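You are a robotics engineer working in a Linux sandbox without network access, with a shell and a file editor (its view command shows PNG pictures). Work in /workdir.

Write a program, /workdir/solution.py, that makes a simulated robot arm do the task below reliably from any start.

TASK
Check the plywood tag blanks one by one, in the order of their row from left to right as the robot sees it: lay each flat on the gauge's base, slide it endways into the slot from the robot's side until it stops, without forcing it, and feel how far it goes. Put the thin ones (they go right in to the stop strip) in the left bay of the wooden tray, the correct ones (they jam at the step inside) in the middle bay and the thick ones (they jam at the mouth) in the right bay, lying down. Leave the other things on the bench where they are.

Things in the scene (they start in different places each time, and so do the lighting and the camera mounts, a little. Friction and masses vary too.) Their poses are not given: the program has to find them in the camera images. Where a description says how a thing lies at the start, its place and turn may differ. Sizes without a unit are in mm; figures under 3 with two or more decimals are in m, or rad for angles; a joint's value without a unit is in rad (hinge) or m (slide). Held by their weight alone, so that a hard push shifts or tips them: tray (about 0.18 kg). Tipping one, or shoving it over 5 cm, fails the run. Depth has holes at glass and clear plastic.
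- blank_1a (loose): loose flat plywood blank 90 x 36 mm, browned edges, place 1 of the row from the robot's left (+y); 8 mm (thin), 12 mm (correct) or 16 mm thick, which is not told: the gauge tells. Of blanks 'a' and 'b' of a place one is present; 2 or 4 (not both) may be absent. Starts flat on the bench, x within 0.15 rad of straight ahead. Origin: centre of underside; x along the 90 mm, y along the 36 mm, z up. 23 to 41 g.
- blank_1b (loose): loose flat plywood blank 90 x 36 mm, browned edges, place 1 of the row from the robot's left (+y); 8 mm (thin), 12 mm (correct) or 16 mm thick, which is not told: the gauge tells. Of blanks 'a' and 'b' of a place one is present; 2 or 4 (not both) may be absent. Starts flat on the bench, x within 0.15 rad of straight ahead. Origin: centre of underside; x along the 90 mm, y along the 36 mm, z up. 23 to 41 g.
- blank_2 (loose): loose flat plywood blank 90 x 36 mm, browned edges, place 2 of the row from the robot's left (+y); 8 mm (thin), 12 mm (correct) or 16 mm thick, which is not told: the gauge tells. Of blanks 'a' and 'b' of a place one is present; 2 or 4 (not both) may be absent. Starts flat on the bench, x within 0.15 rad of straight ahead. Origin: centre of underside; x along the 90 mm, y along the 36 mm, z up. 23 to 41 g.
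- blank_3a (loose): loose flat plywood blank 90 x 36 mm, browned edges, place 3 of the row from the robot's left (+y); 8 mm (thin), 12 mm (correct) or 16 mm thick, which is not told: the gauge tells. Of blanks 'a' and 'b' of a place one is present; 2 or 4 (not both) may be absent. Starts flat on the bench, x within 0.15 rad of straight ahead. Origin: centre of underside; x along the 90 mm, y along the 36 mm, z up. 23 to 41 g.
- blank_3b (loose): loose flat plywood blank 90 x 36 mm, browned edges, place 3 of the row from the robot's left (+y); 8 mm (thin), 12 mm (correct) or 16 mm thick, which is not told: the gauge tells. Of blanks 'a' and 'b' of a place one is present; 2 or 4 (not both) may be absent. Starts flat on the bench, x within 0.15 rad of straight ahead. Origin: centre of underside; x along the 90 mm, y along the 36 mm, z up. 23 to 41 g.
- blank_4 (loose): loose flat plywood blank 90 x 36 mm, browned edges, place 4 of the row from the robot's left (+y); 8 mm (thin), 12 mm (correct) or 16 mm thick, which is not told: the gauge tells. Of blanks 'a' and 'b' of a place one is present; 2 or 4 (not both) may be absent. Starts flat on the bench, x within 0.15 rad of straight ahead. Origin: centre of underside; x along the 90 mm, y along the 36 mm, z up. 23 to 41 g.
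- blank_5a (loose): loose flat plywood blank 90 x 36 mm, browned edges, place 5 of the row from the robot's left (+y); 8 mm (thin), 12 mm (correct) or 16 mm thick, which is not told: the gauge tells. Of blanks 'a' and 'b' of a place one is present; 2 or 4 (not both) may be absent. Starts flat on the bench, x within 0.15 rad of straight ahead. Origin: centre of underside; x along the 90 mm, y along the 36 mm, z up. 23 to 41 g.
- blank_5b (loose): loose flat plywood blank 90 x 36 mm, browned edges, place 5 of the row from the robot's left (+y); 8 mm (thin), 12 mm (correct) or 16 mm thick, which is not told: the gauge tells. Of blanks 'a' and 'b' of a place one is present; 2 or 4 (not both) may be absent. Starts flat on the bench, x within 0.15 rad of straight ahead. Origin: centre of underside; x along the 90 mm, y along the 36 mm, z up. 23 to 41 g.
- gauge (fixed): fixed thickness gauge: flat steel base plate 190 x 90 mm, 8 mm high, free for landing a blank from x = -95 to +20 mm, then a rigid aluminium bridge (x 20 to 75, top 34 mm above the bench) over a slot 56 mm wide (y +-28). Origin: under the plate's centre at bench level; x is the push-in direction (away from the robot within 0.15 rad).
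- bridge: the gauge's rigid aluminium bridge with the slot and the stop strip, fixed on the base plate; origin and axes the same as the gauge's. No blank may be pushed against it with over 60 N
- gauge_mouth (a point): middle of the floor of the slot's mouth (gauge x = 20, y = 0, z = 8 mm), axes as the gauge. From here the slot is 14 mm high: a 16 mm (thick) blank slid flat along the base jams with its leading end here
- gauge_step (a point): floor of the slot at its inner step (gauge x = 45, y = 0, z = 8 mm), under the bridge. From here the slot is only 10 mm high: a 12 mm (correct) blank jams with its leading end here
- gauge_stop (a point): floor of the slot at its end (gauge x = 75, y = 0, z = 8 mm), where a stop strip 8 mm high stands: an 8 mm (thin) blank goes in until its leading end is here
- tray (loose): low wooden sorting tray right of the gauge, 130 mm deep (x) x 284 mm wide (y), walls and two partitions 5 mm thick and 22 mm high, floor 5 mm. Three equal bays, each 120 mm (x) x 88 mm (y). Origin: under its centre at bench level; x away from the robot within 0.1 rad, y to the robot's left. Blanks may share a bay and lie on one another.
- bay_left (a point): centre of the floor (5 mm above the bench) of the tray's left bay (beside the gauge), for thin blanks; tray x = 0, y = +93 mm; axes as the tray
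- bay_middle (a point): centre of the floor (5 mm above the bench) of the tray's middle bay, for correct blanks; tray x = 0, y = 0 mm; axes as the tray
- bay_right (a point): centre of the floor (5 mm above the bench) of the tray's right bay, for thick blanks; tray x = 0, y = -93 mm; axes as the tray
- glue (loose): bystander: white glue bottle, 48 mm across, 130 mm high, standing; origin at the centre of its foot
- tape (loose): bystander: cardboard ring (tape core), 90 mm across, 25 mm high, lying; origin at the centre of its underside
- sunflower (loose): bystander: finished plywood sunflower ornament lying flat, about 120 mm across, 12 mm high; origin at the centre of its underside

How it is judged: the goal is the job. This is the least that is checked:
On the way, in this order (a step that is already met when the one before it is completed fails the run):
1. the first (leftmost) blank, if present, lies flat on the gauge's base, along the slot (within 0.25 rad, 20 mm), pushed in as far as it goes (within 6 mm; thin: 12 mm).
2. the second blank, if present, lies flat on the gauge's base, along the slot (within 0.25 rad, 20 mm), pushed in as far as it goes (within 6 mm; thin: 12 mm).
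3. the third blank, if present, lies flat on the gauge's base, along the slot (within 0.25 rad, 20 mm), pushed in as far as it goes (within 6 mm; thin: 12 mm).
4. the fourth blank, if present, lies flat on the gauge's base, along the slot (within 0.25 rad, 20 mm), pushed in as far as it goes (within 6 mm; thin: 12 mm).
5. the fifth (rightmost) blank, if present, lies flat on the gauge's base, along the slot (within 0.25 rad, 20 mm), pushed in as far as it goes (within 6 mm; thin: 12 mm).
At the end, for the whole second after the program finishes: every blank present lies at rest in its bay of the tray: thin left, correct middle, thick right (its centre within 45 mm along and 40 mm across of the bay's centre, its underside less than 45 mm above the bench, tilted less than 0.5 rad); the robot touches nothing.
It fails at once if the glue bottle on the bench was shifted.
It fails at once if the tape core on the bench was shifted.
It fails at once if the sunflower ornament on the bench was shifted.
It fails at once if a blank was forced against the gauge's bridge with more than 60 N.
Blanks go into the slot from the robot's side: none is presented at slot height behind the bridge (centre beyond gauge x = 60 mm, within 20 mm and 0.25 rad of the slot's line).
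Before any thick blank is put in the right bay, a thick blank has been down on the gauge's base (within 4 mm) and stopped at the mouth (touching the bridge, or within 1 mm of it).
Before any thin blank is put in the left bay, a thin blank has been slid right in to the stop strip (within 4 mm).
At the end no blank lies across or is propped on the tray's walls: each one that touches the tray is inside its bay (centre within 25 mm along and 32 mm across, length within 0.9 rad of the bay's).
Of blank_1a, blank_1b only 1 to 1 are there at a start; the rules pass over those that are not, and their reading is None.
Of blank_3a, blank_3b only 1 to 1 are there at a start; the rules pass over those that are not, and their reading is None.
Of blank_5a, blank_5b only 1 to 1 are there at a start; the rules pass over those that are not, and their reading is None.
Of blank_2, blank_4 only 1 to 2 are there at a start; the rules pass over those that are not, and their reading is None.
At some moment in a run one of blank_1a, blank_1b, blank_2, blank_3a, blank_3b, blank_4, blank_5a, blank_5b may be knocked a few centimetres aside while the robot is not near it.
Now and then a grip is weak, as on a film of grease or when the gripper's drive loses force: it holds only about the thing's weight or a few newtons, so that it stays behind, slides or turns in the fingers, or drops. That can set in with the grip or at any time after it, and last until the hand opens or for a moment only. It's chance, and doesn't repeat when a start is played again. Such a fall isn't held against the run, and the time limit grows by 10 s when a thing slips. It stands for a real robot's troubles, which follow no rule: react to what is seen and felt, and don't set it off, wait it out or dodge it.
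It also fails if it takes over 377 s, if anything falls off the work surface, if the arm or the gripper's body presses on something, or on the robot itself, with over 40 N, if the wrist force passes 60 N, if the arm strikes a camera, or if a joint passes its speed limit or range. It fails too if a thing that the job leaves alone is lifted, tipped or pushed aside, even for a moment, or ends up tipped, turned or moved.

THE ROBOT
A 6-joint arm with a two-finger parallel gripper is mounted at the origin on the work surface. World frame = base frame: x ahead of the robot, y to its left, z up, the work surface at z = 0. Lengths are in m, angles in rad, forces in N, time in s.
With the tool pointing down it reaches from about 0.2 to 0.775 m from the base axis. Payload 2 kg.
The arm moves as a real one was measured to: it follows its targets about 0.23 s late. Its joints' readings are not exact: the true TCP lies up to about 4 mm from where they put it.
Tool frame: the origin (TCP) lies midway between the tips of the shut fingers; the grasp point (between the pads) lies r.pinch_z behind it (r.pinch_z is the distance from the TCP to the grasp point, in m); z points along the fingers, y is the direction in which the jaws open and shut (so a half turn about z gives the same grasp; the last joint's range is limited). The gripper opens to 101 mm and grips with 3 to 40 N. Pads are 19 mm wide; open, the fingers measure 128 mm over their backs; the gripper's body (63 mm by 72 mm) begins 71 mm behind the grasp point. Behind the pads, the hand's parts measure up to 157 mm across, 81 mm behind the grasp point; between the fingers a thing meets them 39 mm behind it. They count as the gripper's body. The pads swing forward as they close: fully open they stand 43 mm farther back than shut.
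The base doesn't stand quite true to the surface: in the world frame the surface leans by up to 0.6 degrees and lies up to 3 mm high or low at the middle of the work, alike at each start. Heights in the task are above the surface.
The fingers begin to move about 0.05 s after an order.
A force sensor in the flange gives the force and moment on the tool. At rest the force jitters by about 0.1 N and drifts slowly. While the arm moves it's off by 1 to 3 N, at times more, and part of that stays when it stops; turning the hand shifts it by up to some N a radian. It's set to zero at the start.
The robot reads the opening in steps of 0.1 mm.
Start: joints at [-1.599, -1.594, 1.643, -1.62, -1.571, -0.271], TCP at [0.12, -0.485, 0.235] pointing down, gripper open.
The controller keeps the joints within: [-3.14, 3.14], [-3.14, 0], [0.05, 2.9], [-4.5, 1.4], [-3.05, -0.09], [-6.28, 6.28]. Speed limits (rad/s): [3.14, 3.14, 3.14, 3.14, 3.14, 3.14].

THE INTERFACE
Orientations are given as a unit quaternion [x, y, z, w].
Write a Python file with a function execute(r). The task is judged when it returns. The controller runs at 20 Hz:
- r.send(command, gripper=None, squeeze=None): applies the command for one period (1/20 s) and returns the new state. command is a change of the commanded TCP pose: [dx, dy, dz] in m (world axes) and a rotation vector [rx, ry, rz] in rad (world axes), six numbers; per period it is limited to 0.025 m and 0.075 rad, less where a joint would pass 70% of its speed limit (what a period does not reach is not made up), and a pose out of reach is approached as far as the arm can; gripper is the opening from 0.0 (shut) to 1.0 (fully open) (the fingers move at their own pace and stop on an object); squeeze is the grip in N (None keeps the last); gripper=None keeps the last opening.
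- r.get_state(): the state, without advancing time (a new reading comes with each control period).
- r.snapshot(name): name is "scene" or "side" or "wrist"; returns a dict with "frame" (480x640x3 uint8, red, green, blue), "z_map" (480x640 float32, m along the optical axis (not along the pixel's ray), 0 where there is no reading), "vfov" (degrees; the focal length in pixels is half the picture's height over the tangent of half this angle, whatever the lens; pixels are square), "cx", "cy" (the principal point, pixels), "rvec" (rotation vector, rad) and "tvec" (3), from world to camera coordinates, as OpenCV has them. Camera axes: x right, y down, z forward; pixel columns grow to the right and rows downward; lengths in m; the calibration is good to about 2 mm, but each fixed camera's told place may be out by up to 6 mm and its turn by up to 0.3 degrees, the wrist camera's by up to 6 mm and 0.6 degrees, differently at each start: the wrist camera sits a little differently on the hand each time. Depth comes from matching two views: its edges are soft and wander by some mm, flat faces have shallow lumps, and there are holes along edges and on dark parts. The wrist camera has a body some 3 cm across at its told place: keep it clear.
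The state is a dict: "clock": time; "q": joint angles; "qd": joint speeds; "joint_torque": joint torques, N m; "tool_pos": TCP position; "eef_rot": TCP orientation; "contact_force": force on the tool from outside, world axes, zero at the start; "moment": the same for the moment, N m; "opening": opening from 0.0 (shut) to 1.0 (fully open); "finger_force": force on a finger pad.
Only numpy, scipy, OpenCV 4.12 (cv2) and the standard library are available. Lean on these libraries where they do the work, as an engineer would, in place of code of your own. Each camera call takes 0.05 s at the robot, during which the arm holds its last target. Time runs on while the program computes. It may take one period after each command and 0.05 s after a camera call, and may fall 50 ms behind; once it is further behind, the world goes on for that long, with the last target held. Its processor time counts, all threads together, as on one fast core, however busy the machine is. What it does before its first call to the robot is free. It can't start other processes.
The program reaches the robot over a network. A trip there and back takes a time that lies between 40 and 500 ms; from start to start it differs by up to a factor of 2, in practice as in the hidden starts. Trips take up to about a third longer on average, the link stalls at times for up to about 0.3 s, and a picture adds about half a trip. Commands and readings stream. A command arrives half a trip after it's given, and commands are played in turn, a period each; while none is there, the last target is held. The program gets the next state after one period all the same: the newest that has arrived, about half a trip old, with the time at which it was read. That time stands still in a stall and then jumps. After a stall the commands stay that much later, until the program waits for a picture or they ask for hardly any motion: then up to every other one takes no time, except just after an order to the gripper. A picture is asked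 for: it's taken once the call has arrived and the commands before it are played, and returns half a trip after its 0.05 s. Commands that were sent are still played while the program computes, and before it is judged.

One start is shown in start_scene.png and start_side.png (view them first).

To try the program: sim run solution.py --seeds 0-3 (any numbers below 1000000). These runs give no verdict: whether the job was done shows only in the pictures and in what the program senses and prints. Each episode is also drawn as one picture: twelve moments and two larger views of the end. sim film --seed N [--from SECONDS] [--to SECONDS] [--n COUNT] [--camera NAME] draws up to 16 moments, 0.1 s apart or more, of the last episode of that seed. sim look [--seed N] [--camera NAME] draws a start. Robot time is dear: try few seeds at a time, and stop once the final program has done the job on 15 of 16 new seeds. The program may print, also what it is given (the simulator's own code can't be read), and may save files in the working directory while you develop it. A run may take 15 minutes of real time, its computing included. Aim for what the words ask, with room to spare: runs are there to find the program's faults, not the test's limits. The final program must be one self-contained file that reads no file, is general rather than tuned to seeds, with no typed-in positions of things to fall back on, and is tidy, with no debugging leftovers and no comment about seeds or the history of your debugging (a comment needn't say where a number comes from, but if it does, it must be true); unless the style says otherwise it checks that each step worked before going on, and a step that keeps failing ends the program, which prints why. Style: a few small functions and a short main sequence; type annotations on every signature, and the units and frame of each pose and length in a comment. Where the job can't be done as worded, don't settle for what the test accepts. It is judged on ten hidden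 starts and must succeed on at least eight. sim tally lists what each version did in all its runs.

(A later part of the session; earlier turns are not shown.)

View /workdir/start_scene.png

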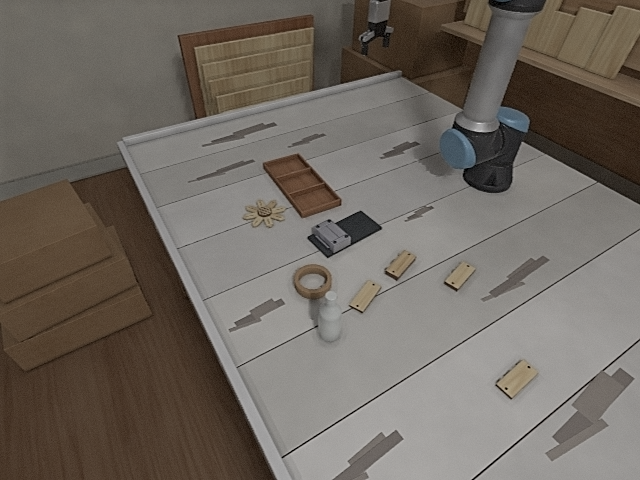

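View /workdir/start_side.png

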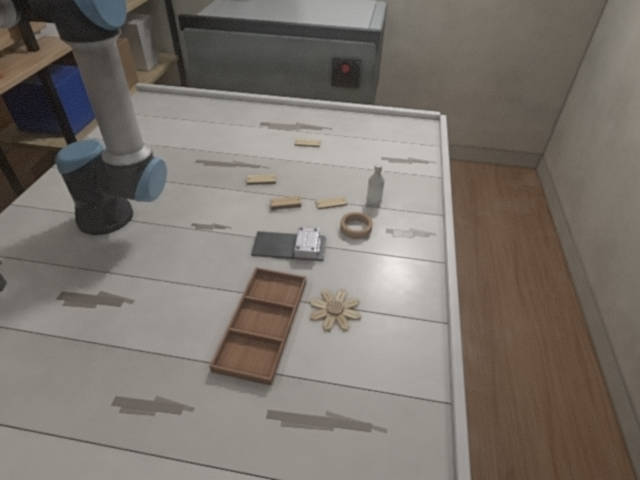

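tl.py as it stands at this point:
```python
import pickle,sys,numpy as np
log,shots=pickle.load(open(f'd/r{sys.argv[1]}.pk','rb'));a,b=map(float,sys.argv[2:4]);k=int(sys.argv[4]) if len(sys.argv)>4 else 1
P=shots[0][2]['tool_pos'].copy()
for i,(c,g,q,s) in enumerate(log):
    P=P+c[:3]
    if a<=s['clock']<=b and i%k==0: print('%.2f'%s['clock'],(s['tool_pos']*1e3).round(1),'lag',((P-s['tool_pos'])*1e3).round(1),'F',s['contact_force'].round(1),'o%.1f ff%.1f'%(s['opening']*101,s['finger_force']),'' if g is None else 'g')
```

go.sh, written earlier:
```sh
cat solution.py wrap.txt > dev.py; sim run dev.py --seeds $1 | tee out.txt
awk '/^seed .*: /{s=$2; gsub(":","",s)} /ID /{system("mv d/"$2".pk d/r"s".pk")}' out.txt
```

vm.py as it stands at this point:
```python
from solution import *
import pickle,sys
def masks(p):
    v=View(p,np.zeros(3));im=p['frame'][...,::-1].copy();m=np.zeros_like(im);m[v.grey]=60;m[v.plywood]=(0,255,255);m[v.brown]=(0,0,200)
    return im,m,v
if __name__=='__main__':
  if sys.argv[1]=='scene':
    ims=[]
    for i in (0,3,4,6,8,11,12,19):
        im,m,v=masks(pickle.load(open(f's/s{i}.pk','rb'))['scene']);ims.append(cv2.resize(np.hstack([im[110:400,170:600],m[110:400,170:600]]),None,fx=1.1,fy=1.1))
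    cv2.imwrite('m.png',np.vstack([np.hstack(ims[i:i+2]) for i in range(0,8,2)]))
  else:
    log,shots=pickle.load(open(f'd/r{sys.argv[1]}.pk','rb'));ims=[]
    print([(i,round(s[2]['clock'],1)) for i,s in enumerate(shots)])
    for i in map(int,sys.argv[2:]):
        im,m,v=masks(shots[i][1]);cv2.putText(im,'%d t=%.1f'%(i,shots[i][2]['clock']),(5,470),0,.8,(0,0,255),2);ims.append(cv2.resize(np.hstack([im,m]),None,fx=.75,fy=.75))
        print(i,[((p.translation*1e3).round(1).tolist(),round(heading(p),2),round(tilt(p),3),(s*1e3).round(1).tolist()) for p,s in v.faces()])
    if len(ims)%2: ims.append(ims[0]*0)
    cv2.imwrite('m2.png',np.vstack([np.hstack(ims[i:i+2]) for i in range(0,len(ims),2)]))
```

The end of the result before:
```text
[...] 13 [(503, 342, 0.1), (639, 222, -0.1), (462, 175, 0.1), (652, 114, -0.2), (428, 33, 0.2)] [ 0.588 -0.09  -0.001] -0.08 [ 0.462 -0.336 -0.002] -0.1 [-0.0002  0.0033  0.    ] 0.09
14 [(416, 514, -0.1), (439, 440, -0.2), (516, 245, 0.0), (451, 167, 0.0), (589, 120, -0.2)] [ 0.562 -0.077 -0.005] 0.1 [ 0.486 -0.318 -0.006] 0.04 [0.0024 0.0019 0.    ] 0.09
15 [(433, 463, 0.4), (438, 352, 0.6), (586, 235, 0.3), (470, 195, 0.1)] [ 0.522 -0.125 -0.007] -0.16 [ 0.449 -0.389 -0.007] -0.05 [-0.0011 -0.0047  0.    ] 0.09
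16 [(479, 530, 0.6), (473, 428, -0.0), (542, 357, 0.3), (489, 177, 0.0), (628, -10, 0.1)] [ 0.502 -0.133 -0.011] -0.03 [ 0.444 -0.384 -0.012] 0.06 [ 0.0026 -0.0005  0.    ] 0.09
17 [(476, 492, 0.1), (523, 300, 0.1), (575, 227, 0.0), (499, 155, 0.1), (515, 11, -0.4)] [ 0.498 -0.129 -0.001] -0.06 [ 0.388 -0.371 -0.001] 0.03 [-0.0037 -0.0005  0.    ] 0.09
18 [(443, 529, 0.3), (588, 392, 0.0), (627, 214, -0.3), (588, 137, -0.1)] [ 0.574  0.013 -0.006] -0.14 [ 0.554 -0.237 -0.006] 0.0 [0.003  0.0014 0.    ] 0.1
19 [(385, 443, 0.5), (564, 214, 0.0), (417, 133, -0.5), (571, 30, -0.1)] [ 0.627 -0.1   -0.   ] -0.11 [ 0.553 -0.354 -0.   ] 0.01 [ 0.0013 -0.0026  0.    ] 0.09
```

```bash
cd /workdir; time bash go.sh 0-2
```

```text
seed 0: stopped at 220.28 s: the program stopped with an error, or used up its computing time (220.28 s, 2.76 s of it while the program computed)
  peaks (forces smoothed over 0.04 s; joint_speed as a share of its limit): {'wrist_N': 54.83, 'joint_speed': 0.49}
  printed:
    Traceback (most recent call last):
      File "/workdir/dev.py", line 635, in execute
        _pk.dump((p.log,p.shots),open('d/%d.pk'%n,'wb'))
        ~~~~~~~~^^^^^^^^^^^^^^^^^^^^^^^^^^^^^^^^^^^^^^^^
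    OSError: [Errno 27] File too large
    13.7 DBG cam [ 0.00263693  0.0023702  -0.00467983]
    44.4 DBG felt 75.8
    46.0 DBG lead 75.4 thick 8.0 Grade(name='thin', thickness=0.008, stop_x=0.075, bay_y=0.093)
    58.3 DBG bay [-0.  93.7 12.2]
    58.3 blank 1 from the left: thin, in its bay
    88.0 DBG felt 80.0
    90.9 DBG lead 20.5 thick 16.0 None
    90.9 blank 2 from the left: no clear stop, gauging it again
    96.5 DBG felt 20.9
    98.0 DBG lead 20.5 thick 16.0 Grade(name='thick', thickness=0.016, stop_x=0.02, bay_y=-0.093)
    110.3 DBG bay [ -0.2 -92.3  20.4]
    110.3 blank 2 from the left: thick, in its bay
    133.0 DBG felt 45.9
    134.5 DBG lead 45.6 thick 11.9 Grade(name='correct', thickness=0.012, stop_x=0.045, bay_y=0.0)
    147.1 DBG bay [-0.4  0.6 16.3]
    147.1 blank 3 from the left: correct, in its bay
    173.6 DBG felt 75.7
    175.1 DBG lead 75.2 thick 7.9 Grade(name='thin', thickness=0.008, stop_x=0.075, bay_y=0.093)
    187.5 DBG bay [ 0.2 93.7 20. ]
    187.5 blank 4 from the left: thin, in its bay
    206.5 DBG felt 20.9
    208.0 DBG lead 20.1 thick 15.9 Grade(name='thick', thickness=0.016, stop_x=0.02, bay_y=-0.093)
    220.2 DBG bay [ -0.2 -92.3  36.3]
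    220.2 blank 5 from the left: thick, in its bay
    ID 5134899
seed 1: ran (175.33 s, 2.18 s of it while the program computed)
  peaks (forces smoothed over 0.04 s; joint_speed as a share of its limit): {'wrist_N': 19.64, 'joint_speed': 0.42}
  printed:
    13.1 DBG cam [ 0.00223425 -0.00350587 -0.00228664]
    44.4 DBG felt 75.6
    46.0 DBG lead 75.6 thick 8.0 Grade(name='thin', thickness=0.008, stop_x=0.075, bay_y=0.093)
    58.4 DBG bay [-0.5 93.4 12.8]
    58.4 blank 1 from the left: thin, in its bay
    79.5 DBG felt 20.5
    81.1 DBG lead 20.1 thick 16.0 Grade(name='thick', thickness=0.016, stop_x=0.02, bay_y=-0.093)
    93.9 DBG bay [  0.  -93.   20.7]
    93.9 blank 2 from the left: thick, in its bay
    123.8 DBG felt 75.8
    125.3 DBG lead 75.1 thick 8.0 Grade(name='thin', thickness=0.008, stop_x=0.075, bay_y=0.093)
    137.9 DBG bay [-0.2 93.4 20.7]
    137.9 blank 3 from the left: thin, in its bay
    159.6 DBG felt 46.2
    161.2 DBG lead 45.0 thick 12.0 Grade(name='correct', thickness=0.012, stop_x=0.045, bay_y=0.0)
    173.9 DBG bay [-0.2 -0.2 16.7]
    173.9 blank 4 from the left: correct, in its bay
    ID 5037067
seed 2: stopped at 205.67 s: the program stopped with an error, or used up its computing time (205.67 s, 2.47 s of it while the program computed)
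  peaks (forces smoothed over 0.04 s; joint_speed as a share of its limit): {'wrist_N': 22.2, 'joint_speed': 0.45}
  printed:
    Traceback (most recent call last):
      File "/workdir/dev.py", line 635, in execute
        _pk.dump((p.log,p.shots),open('d/%d.pk'%n,'wb'))
        ~~~~~~~~^^^^^^^^^^^^^^^^^^^^^^^^^^^^^^^^^^^^^^^^
    OSError: [Errno 27] File too large
    12.7 DBG cam [ 0.00454397  0.00135462 -0.00062723]
    39.7 DBG felt 46.0
    41.2 DBG lead 44.8 thick 12.0 Grade(name='correct', thickness=0.012, stop_x=0.045, bay_y=0.0)
    54.0 DBG bay [-0.5 -1.1 16.8]
    54.0 blank 1 from the left: correct, in its bay
    73.9 DBG felt 20.6
    75.5 DBG lead 20.1 thick 16.0 Grade(name='thick', thickness=0.016, stop_x=0.02, bay_y=-0.093)
    88.3 DBG bay [ -0.3 -93.9  21. ]
    88.3 blank 2 from the left: thick, in its bay
    111.9 DBG felt 45.8
    113.4 DBG lead 44.5 thick 11.9 Grade(name='correct', thickness=0.012, stop_x=0.045, bay_y=0.0)
    126.2 DBG bay [ 0.1 -1.1 28.8]
    126.2 blank 3 from the left: correct, in its bay
    153.3 DBG felt 75.3
    154.9 DBG lead 74.6 thick 7.9 Grade(name='thin', thickness=0.008, stop_x=0.075, bay_y=0.093)
    167.5 DBG bay [ 0.3 92.4 12.7]
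    167.5 blank 4 from the left: thin, in its bay
    191.2 DBG felt 46.0
    192.8 DBG lead 44.7 thick 12.0 Grade(name='correct', thickness=0.012, stop_x=0.045, bay_y=0.0)
    205.6 DBG bay [ 0.3 -0.8 40.8]
    205.6 blank 5 from the left: correct, in its bay
    ID 5285494
seed 0 drawn, picture: /workdir/pics/film_49_0.png
seed 1 drawn, picture: /workdir/pics/film_49_1.png
seed 2 drawn, picture: /workdir/pics/film_49_2.png
3 run

real	2m57.783s
user	0m0.049s
sys	0m0.012s
```

```bash
cd /workdir; ls -la d; python3 - <<'E'
import pickle,io,numpy as np
class U(pickle._Unpickler): pass
u=U(open('d/r0.pk','rb'))
try: u.load()
except Exception as e: print('err',type(e))
log=[x for st in u.metastack+[u.stack] for x in st if isinstance(x,list) and len(x)>1000][0]
pickle.dump((log,[(0,0,log[0][3])]),open('d/r0.pk','wb'))
F=np.array([np.linalg.norm(l[3]['contact_force']) for l in log]);t=np.array([l[3]['clock'] for l in log])
print([(round(a,1),round(b)) for a,b in zip(t[F>16].tolist(),F[F>16].tolist())])
E
python3 - <<'E'
s=open('/workdir/wrap.txt').read()
s=s.replace("s.shots.append((n,p,s.r.get_state()))","s.shots.append((n,dict(p,z_map=(p['z_map']*2e4).clip(0,65535).astype('u2'),frame=cv2.imencode('.jpg',p['frame'],[1,97,cv2.IMWRITE_JPEG_SAMPLING_FACTOR,cv2.IMWRITE_JPEG_SAMPLING_FACTOR_444])[1]),s.r.get_state()))")
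s=s.replace("    _pk.dump((p.log,p.shots),","""    F=[(round(l[3]['clock'],1),round(float(np.linalg.norm(l[3]['contact_force'])))) for l in p.log if np.linalg.norm(l[3]['contact_force'])>24]
    if F: builtins.print('HIGH',F[:20])
    _pk.dump((p.log,p.shots[:70]),""")
open('/workdir/wrap.txt','w').write(s)
s=open('/workdir/vm.py').read()
s=s.replace("def masks(p):\n","def masks(p):\n    if p['frame'].ndim<3: p=dict(p,frame=cv2.imdecode(p['frame'],1),z_map=p['z_map'].astype('f4')/2e4)\n")
open('/workdir/vm.py','w').write(s)
E
```

View /workdir/pics/film_49_0.png

```text
total 214920
drwxr-xr-x 2 agent agent     4096 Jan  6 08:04 .
drwxr-xr-x 5 agent agent     4096 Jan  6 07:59 ..
-rw-r--r-- 1 agent agent 23663085 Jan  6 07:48 p0.pk
-rw-r--r-- 1 agent agent 67108864 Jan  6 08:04 r0.pk
-rw-r--r-- 1 agent agent 62179432 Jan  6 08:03 r1.pk
-rw-r--r-- 1 agent agent 67108864 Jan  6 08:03 r2.pk
err <class 'EOFError'>
[(13.2, 19), (13.3, 22), (13.3, 24), (13.4, 23), (13.4, 17), (43.4, 18), (43.5, 22), (43.5, 23), (43.6, 23), (43.6, 23), (43.7, 22), (47.8, 25), (73.1, 31), (73.1, 39), (73.2, 49), (73.2, 54), (73.3, 58), (73.3, 56), (73.4, 32), (73.4, 19), (95.6, 18), (95.7, 22), (95.7, 22), (95.8, 23), (95.8, 23), (95.9, 22), (117.7, 25), (132.1, 17), (132.1, 21), (132.2, 21), (132.2, 22), (132.3, 25), (132.3, 24), (132.4, 16), (153.9, 20), (163.1, 18), (172.7, 20), (172.7, 23), (172.8, 24), (172.8, 22), (172.8, 24), (172.9, 22), (172.9, 24), (173.0, 24), (205.7, 19), (205.7, 20), (205.8, 24), (205.8, 25), (205.8, 26), (205.8, 26), (205.8, 26), (206.0, 26), (206.1, 26), (206.1, 17)]
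```

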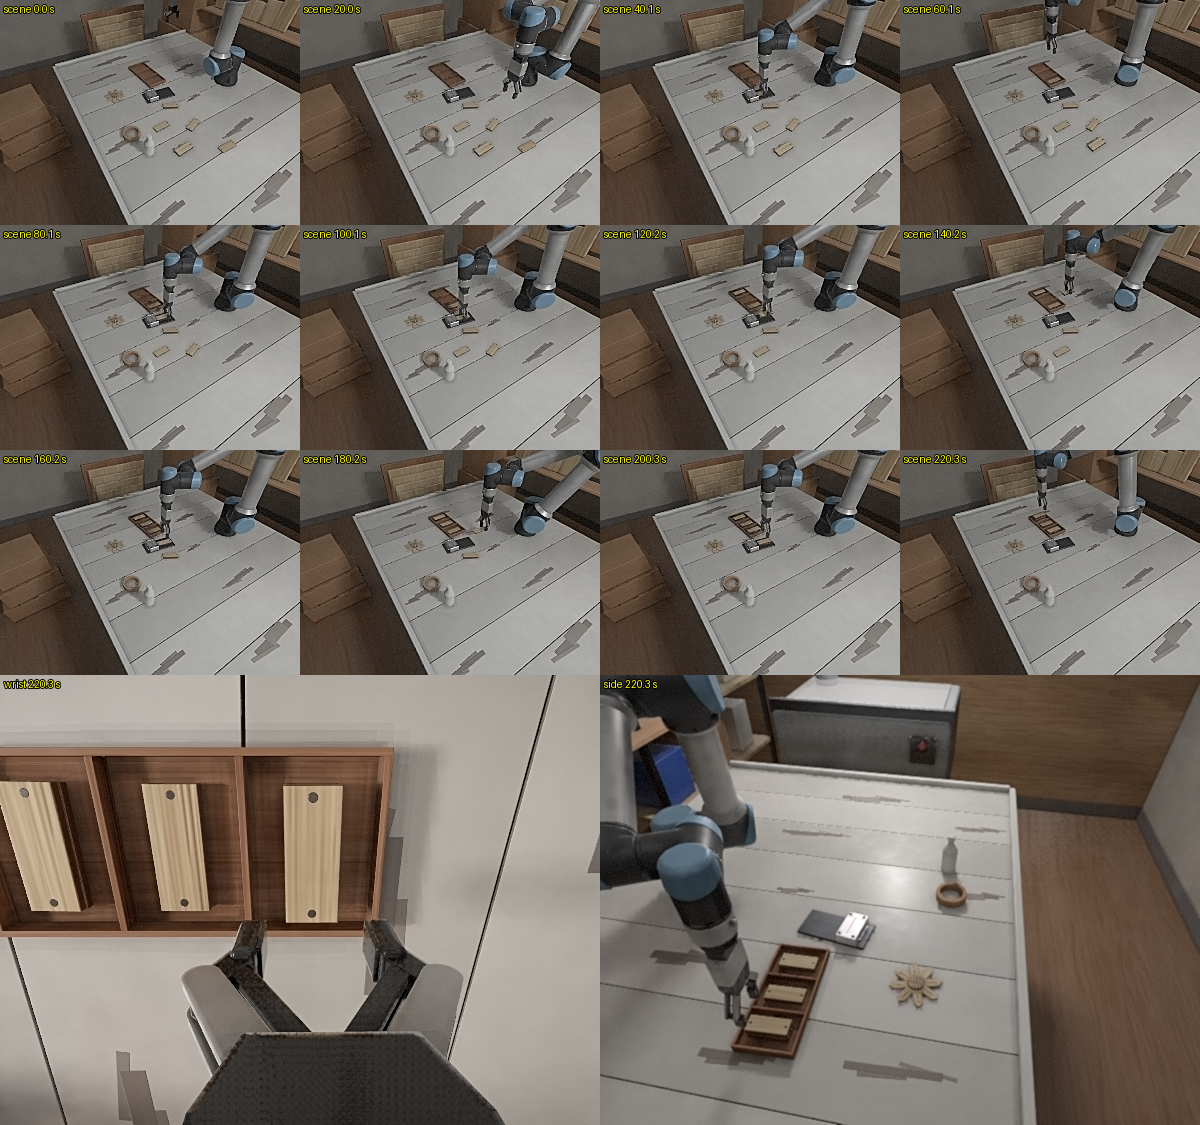

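```bash
cd /workdir; python3 tl.py 0 65.5 72 4;python3 tl.py 0 72 74.2 1; echo; python3 tl.py 0 46.5 49 2; echo; python3 tl.py 0 204.6 206.8 1; echo; python3 tl.py 0 77.5 88 12; python3 tl.py 0 116 118.3 3; python3 tl.py 0 153 154.3 2
```

```text
65.75 [503.4 295.   75. ] lag [  8.7   0.5 -13.7] F [-5.2 -2.8 -0.1] o52.0 ff0.0 
65.97 [503.7 295.   74.6] lag [ 23.3   1.4 -36.9] F [-5.8 -2.5  0.5] o52.0 ff0.0 
66.16 [509.4 295.4  66. ] lag [ 22.9   1.2 -38.1] F [-5.9 -2.7  0.8] o52.0 ff0.0 
66.36 [521.5 296.1  46.7] lag [ 10.8   0.6 -41.2] F [-5.4 -2.  -0.2] o52.0 ff0.0 
66.57 [529.9 296.6  31.3] lag [  2.5   0.1 -36.9] F [-6.2 -3.4 -0.3] o52.0 ff0.0 
66.77 [532.1 296.7  13.1] lag [  0.3  -0.  -18.7] F [-6.  -2.9  0.4] o52.0 ff0.0 
66.97 [532.3 296.6  -1.2] lag [ 0.1  0.  -4.4] F [-5.3 -2.7 -0.4] o52.0 ff0.0 
67.16 [532.4 296.7  -4.7] lag [ 0.1  0.  -0.9] F [-5.3 -2.3  0.1] o52.0 ff0.0 
67.36 [532.4 296.7  -5.5] lag [ 0.   0.  -0.2] F [-5.9 -3.   0.6] o52.0 ff0.0 g
67.54 [532.4 296.7  -5.6] lag [ 0.  0. -0.] F [-6.1 -4.   1.2] o37.5 ff0.5 g
67.76 [532.6 296.7  -5.4] lag [-0.2 -0.1 -0.3] F [-6.4 -3.   3.6] o35.3 ff24.6 g
67.96 [532.6 296.7  -5.4] lag [-0.2 -0.1 18.6] F [-5.7 -3.4  0.8] o35.6 ff16.3 
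68.17 [532.2 296.6  -1.2] lag [ 0.2  0.1 43.5] F [-5.6 -2.7 -1.9] o34.7 ff29.5 
68.36 [532.5 296.7  18.8] lag [-5.9 -0.  29.1] F [-6.2 -3.4 -1.3] o34.7 ff32.4 
68.56 [532.2 296.8  39.8] lag [-40.4  -0.1   8. ] F [-4.7 -3.4 -0.1] o34.7 ff32.4 
68.75 [519.6 296.7  46.1] lag [-66.4  -0.    1.7] F [-3.9 -2.2 -0. ] o34.7 ff32.4 
68.97 [484.4 296.9  47.8] lag [-43.6  -1.2  -0. ] F [-6.3 -2.3 -0.6] o34.7 ff32.4 
69.17 [454.1 296.9  48. ] lag [-13.3 -22.8  -0.2] F [-6.3 -2.7  0.8] o34.7 ff32.4 
69.37 [443.5 290.2  47.9] lag [ -2.7 -60.4  -0.1] F [-6.5 -2.  -1.1] o34.7 ff32.4 
69.57 [441.7 264.1  47.9] lag [ -0.8 -94.1  -0.1] F [-6.8 -2.  -0.2] o34.7 ff32.4 
69.77 [442.  218.1  48. ] lag [  -1.1 -116.1   -0.2] F [-5.2 -1.4  0.8] o34.7 ff32.4 
69.97 [442.6 158.   48.1] lag [  -1.8 -125.    -0.3] F [-3.4 -1.1  0.6] o34.7 ff32.4 
70.16 [443.   93.9  48. ] lag [  -2.2 -123.4   -0.2] F [-4.4 -0.6 -0.8] o34.7 ff32.4 
70.36 [443.   27.2  47.9] lag [-2.200e+00 -1.056e+02 -1.000e-01] F [-7.3 -1.6 -0.6] o34.7 ff32.4 
70.57 [442.6 -34.7  47.8] lag [ -1.7 -71.7  -0. ] F [-4.  -1.9 -1.6] o34.7 ff32.4 
70.77 [441.8 -79.3  47.8] lag [ -1.  -30.8   0. ] F [-6.3 -1.8  0. ] o34.7 ff32.4 
70.97 [ 441.1 -102.6   47.8] lag [-0.3 -7.5  0. ] F [-5.7 -2.5 -0.7] o34.7 ff32.4 
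71.16 [ 440.8 -108.6   47.8] lag [-0.  -1.5  0. ] F [-5.3 -1.4 -0.4] o34.7 ff32.4 
71.36 [ 440.8 -109.9   47.8] lag [ 0.  -0.3 -5.4] F [-5.3 -1.3 -0.2] o34.7 ff32.4 
71.56 [ 440.8 -110.1   47.3] lag [ -0.1  -0.  -29.1] F [-5.5 -1.5  0.1] o34.7 ff32.4 
71.74 [ 441.  -110.3   37.8] lag [ -0.2   0.1 -25. ] F [-5.1 -2.5  1.1] o34.7 ff32.4 
71.97 [ 440.7 -110.1   19.1] lag [ 0.  -0.  -6.4] F [-5.3 -2.4 -0.3] o34.7 ff32.4 
72.01 [ 440.7 -110.1   17.3] lag [ 0.1 -0.  -4.6] F [-5.3 -2.5  0.1] o34.7 ff32.4 
72.07 [ 440.8 -110.1   15.7] lag [ 0.  -0.  -2.9] F [-5.2 -2.   0.2] o34.7 ff32.4 
72.10 [ 440.7 -110.1   14.9] lag [ 0.1 -0.  -2.1] F [-5.  -2.2  0.2] o34.7 ff32.4 
72.17 [ 440.7 -110.1   14. ] lag [ 0.1 -0.  -1.2] F [-5.3 -1.7  0.2] o34.7 ff32.4 
72.22 [ 440.7 -110.1   13.6] lag [ 0.  -0.  -0.8] F [-4.8 -2.  -0.3] o34.7 ff32.4 
72.27 [ 440.7 -110.1   13.3] lag [ 0.  -0.  -0.5] F [-5.  -2.   0.1] o34.7 ff32.4 
72.32 [ 440.7 -110.1   13.1] lag [ 0.  -0.  -0.4] F [-5.2 -1.7 -0. ] o34.7 ff32.4 
72.36 [ 440.7 -110.1   13. ] lag [ 0.  -0.  -0.7] F [-5.4 -2.4 -0.6] o34.7 ff32.4 
72.40 [ 440.7 -110.1   12.9] lag [ 0.  -0.  -1.2] F [-5.  -2.4 -0.4] o34.7 ff32.4 
72.46 [ 440.7 -110.1   12.8] lag [ 0.  -0.  -1.9] F [-5.  -1.8 -0.1] o34.7 ff32.4 
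72.51 [ 440.7 -110.1   12.8] lag [ 0.  -0.  -2.7] F [-5.3 -1.9  0.2] o34.7 ff32.4 
72.56 [ 440.7 -110.1   12.7] lag [ 0.  -0.  -3.5] F [-5.  -1.6  0.2] o34.7 ff32.4 
72.61 [ 440.8 -110.1   12.6] lag [ 0.  -0.  -4.3] F [-5.3 -2.  -0. ] o34.7 ff32.4 
72.66 [ 440.8 -110.1   12.4] lag [ 0. -0. -5.] F [-5.5 -1.7  0.2] o34.7 ff32.4 
72.72 [ 440.8 -110.1   12. ] lag [ 0.  -0.  -5.4] F [-5.3 -2.   0.6] o34.7 ff32.4 
72.77 [ 440.8 -110.1   11.5] lag [ 0.  -0.  -5.6] F [-5.3 -2.   0.2] o34.7 ff32.4 
72.82 [ 440.8 -110.1   10.8] lag [ 0.  -0.  -5.5] F [-5.3 -2.3  0.2] o34.7 ff32.4 
72.87 [ 440.8 -110.1   10.1] lag [ 0.  -0.  -5.2] F [-5.5 -1.9 -0. ] o34.7 ff32.4 
72.92 [ 440.8 -110.1    9.4] lag [ 0.  -0.  -4.6] F [-5.9 -1.5 -0.3] o34.7 ff32.4 
72.95 [ 440.8 -110.1    8.8] lag [ 0. -0. -4.] F [-5.9 -1.9 -0.2] o34.7 ff32.4 
73.01 [ 440.8 -110.1    7.9] lag [ 0.  -0.  -3.1] F [-8.7  0.5 12.5] o34.7 ff33.9 
73.07 [ 441.2 -110.5    7.7] lag [-0.4  0.3 -2.9] F [-12.6   2.5  28.7] o34.7 ff35.3 
73.10 [ 441.4 -110.6    7.6] lag [-0.2  0.1  0.1] F [-15.1   3.3  36. ] o34.9 ff35.3 
73.16 [ 441.7 -110.8    7.5] lag [-0.5  0.3  0.2] F [-18.4   4.8  45.1] o34.9 ff33.3 
73.21 [ 441.9 -110.9    7.4] lag [-0.7  0.4  0.3] F [-20.1   5.2  50.3] o35.0 ff32.2 
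73.27 [ 442.  -111.     7.4] lag [-0.8  0.5  0.3] F [-21.1   5.7  53.9] o35.0 ff31.4 
73.30 [ 442.1 -111.     7.4] lag [-0.9  0.5  0.3] F [-20.2   5.2  51.5] o35.0 ff31.1 
73.37 [ 442.  -111.     7.6] lag [-0.8  0.5  0.1] F [-12.4   1.2  29.8] o35.0 ff29.0 
73.42 [ 442.  -110.9    7.7] lag [-0.8  0.5  0. ] F [-7.6 -1.2 17.4] o35.0 ff27.7 
73.46 [ 442.  -110.9    7.8] lag [-0.8  0.5 -0. ] F [-4.6 -2.9 10.4] o35.0 ff27.0 
73.52 [ 441.9 -110.9    7.8] lag [-0.7  0.4 -0.1] F [-3.6 -2.8  6.6] o35.0 ff26.6 
73.56 [ 441.8 -110.8    7.8] lag [-0.6  0.4 -0.1] F [-4.3 -2.9  5.4] o35.0 ff26.5 
73.62 [ 441.7 -110.7    7.9] lag [-0.4  0.3 -0.1] F [-4.6 -2.9  4.6] o35.0 ff26.4 
73.65 [ 441.6 -110.7    7.9] lag [-0.4  0.3 -0.2] F [-4.4 -2.5  3.9] o35.0 ff26.3 g
73.72 [ 441.6 -110.7    7.9] lag [-0.3  0.2 -0.2] F [-4.6 -2.5  3.5] o35.0 ff26.3 g
73.76 [ 441.5 -110.7    7.9] lag [-0.3  0.2 -0.2] F [-4.7 -2.3  3.1] o35.0 ff26.3 g
73.79 [ 441.5 -110.7    7.9] lag [-0.3  0.2 -0.2] F [-4.7 -2.3  2.9] o35.0 ff26.2 g
73.87 [ 441.3 -110.5    7.8] lag [-0.1  0.  -0. ] F [-5.4 -1.9  0.2] o40.1 ff0.0 g
73.92 [ 441.2 -110.5    7.7] lag [-0.  0.  0.] F [-5.4 -1.9  0.2] o46.4 ff0.0 g
73.97 [ 441.2 -110.5    7.7] lag [ 0. -0.  0.] F [-5.4 -2.1  0.4] o51.6 ff0.0 g
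74.02 [ 441.2 -110.5    7.7] lag [ 0.  -0.   1.6] F [-5.3 -2.   0. ] o52.0 ff0.0 
74.07 [ 441.2 -110.5    7.7] lag [ 0.  -0.   5.9] F [-5.5 -1.9  0.2] o52.0 ff0.0 
74.12 [ 441.2 -110.5    7.7] lag [ 0.  -0.  12.3] F [-5.3 -1.9  0.3] o52.0 ff0.0 
74.17 [ 441.2 -110.5    7.7] lag [ 0.  -0.  20.2] F [-5.2 -1.9 -0. ] o52.0 ff0.0 

46.58 [ 478.6 -115.4   55.9] lag [ -0.8   0.6 -27.5] F [-4.5 -3.2  1. ] o52.0 ff0.0 
46.67 [ 478.2 -115.1   48.4] lag [ -0.3   0.3 -32.9] F [-5.9 -1.  -0.5] o52.0 ff0.0 
46.78 [ 478.  -115.    41.1] lag [ -0.2   0.2 -35.1] F [-5.6 -1.3  0.4] o52.0 ff0.0 
46.88 [ 478.1 -115.    33.4] lag [ -0.2   0.2 -28.9] F [-5.6 -0.9  0.5] o52.0 ff0.0 
46.98 [ 478.1 -114.9   22.3] lag [ -0.2   0.1 -17.9] F [-4.6 -0.8 -0.3] o52.0 ff0.0 
47.08 [ 477.9 -114.8   13.5] lag [-0.   0.  -9.1] F [-6.2 -2.2  1. ] o52.0 ff0.0 
47.18 [ 477.9 -114.8    8.7] lag [-0.   0.  -4.2] F [-5.3 -2.1 -0.1] o52.0 ff0.0 
47.28 [ 477.9 -114.8    6.2] lag [ 0.  -0.  -1.8] F [-5.3 -1.8  0.5] o52.0 ff0.0 
47.38 [ 477.9 -114.8    5.3] lag [ 0.  -0.  -0.8] F [-5.5 -1.8  0.6] o52.0 ff0.0 
47.48 [ 477.9 -114.8    4.8] lag [ 0.  -0.  -0.3] F [-5.8 -2.1  0.5] o52.0 ff0.0 g
47.58 [ 477.9 -114.8    4.6] lag [ 0.  -0.  -0.1] F [-5.4 -2.1  0.5] o52.0 ff0.0 g
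47.68 [ 477.9 -114.8    4.5] lag [ 0.  -0.  -0.1] F [-5.5 -2.   0.5] o45.8 ff0.0 g
47.77 [ 477.9 -114.8    4.5] lag [-0.   0.  -0.1] F [-12.8   0.9  20.9] o35.1 ff20.7 g
47.88 [ 478.  -114.9    4.8] lag [-0.1  0.1 -0.3] F [-7.8 -1.   7. ] o35.0 ff21.6 g
47.98 [ 478.  -114.9    4.8] lag [-0.1  0.1  0.2] F [-7.8 -1.6  7.2] o35.0 ff21.6 
48.08 [ 478.  -114.9    4.7] lag [-1.3  0.3  0.2] F [-7.8 -1.4  7.2] o35.0 ff21.6 
48.18 [ 478.  -114.9    4.8] lag [-4.4  0.7  0.1] F [-6.9 -1.7  5.6] o35.0 ff21.8 
48.27 [ 477.9 -114.9    4.8] lag [-9.1  1.5  0.1] F [-5.  -2.6  1.2] o34.9 ff22.7 
48.38 [ 476.8 -114.7    4.9] lag [-14.2   2.2   0. ] F [-4.8 -2.1  0.2] o34.9 ff22.9 
48.48 [ 474.4 -114.3    4.8] lag [-18.8   2.8  -0. ] F [-4.4 -1.9  0.2] o34.9 ff22.9 
48.58 [ 471.  -113.8    4.9] lag [-23.    3.5  -0.1] F [-5.4 -2.3  0.3] o34.9 ff22.9 
48.67 [ 466.4 -113.1    4.9] lag [-26.2   4.   -0.1] F [-4.7 -2.5  0.1] o34.9 ff22.9 
48.78 [ 459.2 -112.     4.9] lag [-26.6   4.1  -0.1] F [-5.5 -1.7 -1.1] o34.9 ff22.9 
48.88 [ 452.3 -111.     4.9] lag [-26.7   4.1  -0.2] F [-4.9 -2.7 -0.6] o34.9 ff22.9 
48.97 [ 446.1 -110.1    4.9] lag [-26.7   4.1  -0.2] F [-4.1 -3.1 -0.5] o34.9 ff22.9 

204.60 [ 418.1 -106.7    4.3] lag [ 3.  -0.5  0. ] F [-5.9 -1.9 -0.7] o35.8 ff8.7 
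204.66 [ 418.5 -106.8    4.3] lag [ 2.9 -0.5  0.1] F [-5.9 -1.7 -0.3] o35.8 ff8.7 
204.71 [ 418.9 -106.9    4.3] lag [ 2.9 -0.4  0. ] F [-5.8 -2.3 -0.6] o35.8 ff8.7 
204.76 [ 419.3 -106.9    4.3] lag [ 2.9 -0.5  0. ] F [-5.1 -2.  -0.3] o35.8 ff8.7 
204.79 [ 419.6 -107.     4.3] lag [ 3.  -0.5  0. ] F [-5.2 -1.7 -0.7] o35.8 ff8.7 
204.79 [ 419.6 -107.     4.3] lag [ 3.4 -0.5  0. ] F [-5.2 -1.7 -0.7] o35.8 ff8.7 
204.79 [ 419.6 -107.     4.3] lag [ 3.8 -0.6  0. ] F [-5.2 -1.7 -0.7] o35.8 ff8.7 
204.79 [ 419.6 -107.     4.3] lag [ 4.2 -0.6  0.1] F [-5.2 -1.7 -0.7] o35.8 ff8.7 
204.79 [ 419.6 -107.     4.3] lag [ 4.6 -0.7  0.1] F [-5.2 -1.7 -0.7] o35.8 ff8.7 
205.03 [ 421.4 -107.2    4.3] lag [ 3.2 -0.5  0. ] F [-6.  -2.1 -0.6] o35.8 ff8.7 
205.03 [ 421.4 -107.2    4.3] lag [ 3.6 -0.6  0.1] F [-6.  -2.1 -0.6] o35.8 ff8.7 
205.14 [ 421.8 -107.3    4.3] lag [ 3.5 -0.5  0.1] F [-5.7 -2.2 -0.5] o35.8 ff8.7 
205.20 [ 422.  -107.3    4.3] lag [ 3.8 -0.6  0.1] F [-6.  -2.3 -0.2] o35.8 ff8.7 
205.25 [ 422.1 -107.3    4.3] lag [ 4.1 -0.6  0.1] F [-5.9 -2.  -0.5] o35.8 ff8.7 
205.31 [ 422.4 -107.4    4.3] lag [ 4.2 -0.6  0.1] F [-5.9 -2.1 -0.6] o35.8 ff8.7 
205.35 [ 422.6 -107.4    4.3] lag [ 4.4 -0.7  0.1] F [-6.  -2.  -0.5] o35.8 ff8.7 
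205.41 [ 422.9 -107.5    4.3] lag [ 4.4 -0.7  0.1] F [-6.5 -1.8 -0.6] o35.8 ff8.7 
205.45 [ 423.2 -107.5    4.3] lag [ 4.6 -0.7  0. ] F [-6.2 -1.8 -0.4] o35.8 ff8.7 
205.51 [ 423.6 -107.6    4.3] lag [ 4.6 -0.7  0.1] F [-7.2 -1.4 -0.2] o35.8 ff8.7 
205.55 [ 423.7 -107.6    4.2] lag [ 4.9 -0.7  0.2] F [-8.9 -1.3 -0.4] o35.8 ff8.7 
205.60 [ 423.8 -107.6    4.1] lag [ 5.2 -0.8  0.3] F [-11.6  -1.4   0.1] o35.8 ff8.7 
205.65 [ 423.9 -107.6    4. ] lag [ 5.1 -0.8  0.4] F [-17.1   0.3   7.4] o35.8 ff9.4 
205.68 [ 423.9 -107.6    4. ] lag [-0.1  0.   0. ] F [-18.5   0.3   8.7] o35.8 ff9.5 
205.75 [ 424.1 -107.7    3.9] lag [-0.2  0.1  0.1] F [-21.9   1.   10.4] o35.8 ff9.7 
205.78 [ 424.2 -107.7    3.9] lag [-0.3  0.1  0.1] F [-23.2   0.7  10.1] o35.8 ff9.7 
205.79 [ 424.2 -107.7    3.9] lag [-0.4  0.1  0.1] F [-23.5   1.2  10.3] o35.8 ff9.8 
205.79 [ 424.2 -107.7    3.9] lag [-0.4  0.1  0.1] F [-23.5   1.2  10.3] o35.8 ff9.8 
205.79 [ 424.2 -107.7    3.9] lag [-0.4  0.1  0.1] F [-23.5   1.2  10.3] o35.8 ff9.8 
205.99 [ 425.2 -107.8    3.5] lag [-1.4  0.2  0.5] F [-25.    0.1   5.9] o35.8 ff9.4 
206.05 [ 425.5 -107.9    3.4] lag [-1.6  0.3  0.6] F [-25.3   0.2   7.4] o35.8 ff9.6 
206.11 [ 425.2 -107.9    3.5] lag [-1.4  0.3  0.6] F [-16.6  -2.1  -1.3] o35.8 ff8.8 
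206.16 [ 425.1 -107.9    3.6] lag [-1.2  0.3  0.4] F [-11.3  -3.   -1.3] o35.8 ff8.7 
206.21 [ 425.  -107.7    3.8] lag [-1.1  0.1  0.2] F [-7.3 -1.7 -0.7] o35.8 ff8.7 
206.24 [ 424.9 -107.7    3.9] lag [-1.   0.1  0.1] F [-6.  -1.8 -0.7] o35.8 ff8.8 g
206.31 [ 424.6 -107.7    4. ] lag [-0.8  0.1 -0. ] F [-6.1 -2.  -0.4] o35.8 ff8.8 g
206.35 [ 424.4 -107.7    4. ] lag [-0.6  0.1 -0. ] F [-5.6 -1.8 -0.3] o35.8 ff8.8 g
206.39 [ 424.3 -107.7    4. ] lag [-0.4  0.  -0. ] F [-5.7 -2.  -0.1] o35.8 ff8.8 g
206.46 [ 424.1 -107.6    4. ] lag [-0.2  0.  -0. ] F [-5.8 -1.5  0.3] o43.0 ff0.0 g
206.50 [ 424.  -107.6    4. ] lag [-0.2  0.  -0. ] F [-5.6 -2.   0.2] o48.2 ff0.0 g
206.54 [ 424.  -107.6    4. ] lag [-0.1  0.  -0. ] F [-5.7 -1.7  0.2] o51.8 ff0.0 g
206.61 [ 423.9 -107.6    4. ] lag [-0.1  0.   1.7] F [-5.6 -2.1  0.2] o52.0 ff0.0 
206.65 [ 423.9 -107.6    4. ] lag [-0.  -0.   6.2] F [-5.5 -1.8  0.2] o52.0 ff0.0 
206.68 [ 423.9 -107.6    4. ] lag [-0. -0. 13.] F [-5.6 -2.   0.4] o52.0 ff0.0 
206.75 [ 423.9 -107.6    4. ] lag [-0.  -0.  21.3] F [-5.6 -2.  -0.3] o52.0 ff0.0 

77.53 [ 410.6 -105.4    3.8] lag [ 0.  -0.  -0.1] F [-5.5 -1.9  0.4] o51.6 ff0.0 g
78.12 [ 410.7 -105.4    3.9] lag [ 4.4 -0.9  0.4] F [-5.8 -1.9  0.3] o36.0 ff3.8 
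78.72 [ 415.  -106.3    4.2] lag [ 2.1 -0.3  0. ] F [-5.7 -1.9 -0.1] o36.0 ff3.8 
79.30 [ 417.7 -106.7    4.2] lag [ 4.1 -0.6  0. ] F [-5.5 -1.8 -0.1] o36.0 ff3.8 
79.92 [ 421.7 -107.3    4.3] lag [ 4.1 -0.6  0. ] F [-5.9 -1.6 -0.2] o36.0 ff3.8 
80.53 [ 426.1 -107.9    4.3] lag [ 4.4 -0.7  0.1] F [-5.9 -2.2 -0.1] o36.0 ff3.8 
81.12 [ 430.8 -108.6    4.3] lag [ 4.5 -0.7  0. ] F [-6.3 -1.7  0.4] o36.0 ff3.8 
81.72 [ 435.6 -109.3    4.3] lag [ 4.4 -0.7  0.1] F [-5.8 -1.   0.7] o36.0 ff3.8 
82.31 [ 440.2 -110.     4.3] lag [ 4.6 -0.7  0.1] F [-6.1 -1.4  0.4] o36.0 ff3.8 
82.92 [ 445.  -110.7    4.4] lag [ 4.5 -0.7  0.1] F [-5.8 -1.7  0.2] o36.0 ff3.8 
83.52 [ 449.8 -111.4    4.4] lag [ 4.5 -0.7  0.1] F [-6.1 -2.   0.6] o36.0 ff3.8 
84.12 [ 454.5 -112.2    4.4] lag [ 4.5 -0.7  0. ] F [-6.3 -1.8 -0.2] o36.0 ff3.8 
84.72 [ 459.3 -112.9    4.4] lag [ 4.4 -0.7  0.1] F [-6.  -1.4  0. ] o36.0 ff3.8 
85.33 [ 464.1 -113.6    4.4] lag [ 4.4 -0.7  0.1] F [-6.3 -1.8 -0.1] o36.0 ff3.8 
85.92 [ 468.8 -114.3    4.5] lag [ 4.4 -0.7  0.1] F [-6.1 -1.4 -0.3] o36.0 ff3.8 
86.53 [ 473.6 -115.     4.5] lag [ 4.4 -0.7  0.1] F [-5.8 -1.6 -0. ] o36.0 ff3.8 
87.12 [ 478.3 -115.7    4.5] lag [ 4.  -0.6  0. ] F [-6.  -1.7  0.5] o36.0 ff3.8 
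87.72 [ 482.1 -116.3    4.5] lag [ 0.2 -0.1  0. ] F [-6.  -1.8 -0.2] o36.0 ff3.8 g
116.06 [437.4 180.7  65.2] lag [ 22.2   7.9 -32.2] F [-7.6 -5.4 -0. ] o52.0 ff0.0 
116.16 [443.4 182.8  56.7] lag [ 18.6   6.7 -28.5] F [-7.3 -4.9  0.9] o52.0 ff0.0 
116.16 [443.4 182.8  56.7] lag [ 18.6   6.7 -44.5] F [-7.3 -4.9  0.9] o52.0 ff0.0 
116.51 [459.5 188.6  33.1] lag [  2.7   0.9 -37. ] F [-6.6 -3.8  0.2] o52.0 ff0.0 
116.66 [461.2 189.2  30.2] lag [  0.9   0.3 -35.5] F [-6.9 -3.9  1. ] o52.0 ff0.0 
116.76 [461.8 189.4  25.3] lag [  0.4   0.1 -30.6] F [-5.8 -4.2  0.8] o52.0 ff0.0 
116.96 [462.2 189.5   7.4] lag [ -0.    0.  -12.7] F [-6.2 -5.  -0.3] o52.0 ff0.0 
117.11 [462.2 189.5  -1.2] lag [-0.   0.  -4.1] F [-7.  -4.1  0.2] o52.0 ff0.0 
117.25 [462.1 189.5  -4.1] lag [ 0.1  0.  -1.2] F [-6.2 -4.6  0.2] o52.0 ff0.0 
117.41 [462.1 189.5  -5. ] lag [ 0.  -0.  -0.3] F [-6.1 -4.6  0.2] o52.0 ff0.0 g
117.56 [462.1 189.5  -5.3] lag [ 0.  -0.  -0.1] F [-5.9 -4.5  0.1] o51.5 ff0.0 g
117.69 [462.2 189.5  -5.3] lag [-0.  0. -0.] F [-11.9  -3.6  21.2] o35.6 ff12.6 g
117.86 [462.3 189.5  -5.1] lag [-0.2 -0.  -0.3] F [-7.2 -4.7  5.3] o35.1 ff22.9 g
118.01 [462.3 189.5  -5.1] lag [-0.2 -0.   5.3] F [-7.1 -4.7  5.6] o35.1 ff22.9 
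118.15 [462.3 189.5  -5. ] lag [-0.1 -0.  26.3] F [-5.4 -4.2  0.9] o35.1 ff22.8 
118.29 [462.  189.5  -1.4] lag [ 0.2  0.  43.7] F [-5.8 -4.3 -0.6] o35.1 ff23.0 
153.03 [609.8 108.6  17.8] lag [  0.6  -0.  -22. ] F [-5.1 -3.1  0.2] o52.0 ff0.0 
153.11 [610.1 108.6  10.4] lag [  0.3  -0.  -14.6] F [-5.5 -2.2 -0.8] o52.0 ff0.0 
153.23 [610.3 108.6   1.7] lag [ 0.1  0.  -5.9] F [-6.  -2.5  0. ] o52.0 ff0.0 
153.32 [610.3 108.6  -1.4] lag [ 0.1  0.  -2.8] F [-5.7 -2.5 -0.1] o52.0 ff0.0 
153.43 [610.3 108.6  -3. ] lag [ 0.1 -0.  -1.2] F [-6.  -1.9  0.5] o52.0 ff0.0 
153.53 [610.4 108.6  -3.7] lag [ 0.  -0.  -0.5] F [-5.8 -2.2  0.5] o52.0 ff0.0 
153.61 [610.4 108.6  -4. ] lag [ 0.  -0.  -0.2] F [-5.8 -2.6  0.3] o52.0 ff0.0 g
153.73 [610.4 108.6  -4.1] lag [ 0.  -0.  -0.1] F [-5.5 -2.4 -0.1] o51.5 ff0.0 g
153.82 [610.4 108.6  -4.2] lag [ 0. -0. -0.] F [-5.8 -2.7  0.2] o40.6 ff0.0 g
153.93 [610.6 108.6  -3.9] lag [-0.2 -0.  -0.3] F [-6.3 -1.9  3.6] o34.9 ff23.9 g
154.03 [610.6 108.6  -3.9] lag [-0.2 -0.  -0.3] F [-6.3 -2.2  3.9] o34.9 ff23.9 g
154.12 [610.6 108.6  -3.9] lag [-0.2 -0.   5.1] F [-6.4 -2.4  3.6] o34.9 ff23.9 
154.23 [610.6 108.6  -3.9] lag [-0.2 -0.  18. ] F [-6.5 -2.5  3.7] o34.9 ff23.9
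```

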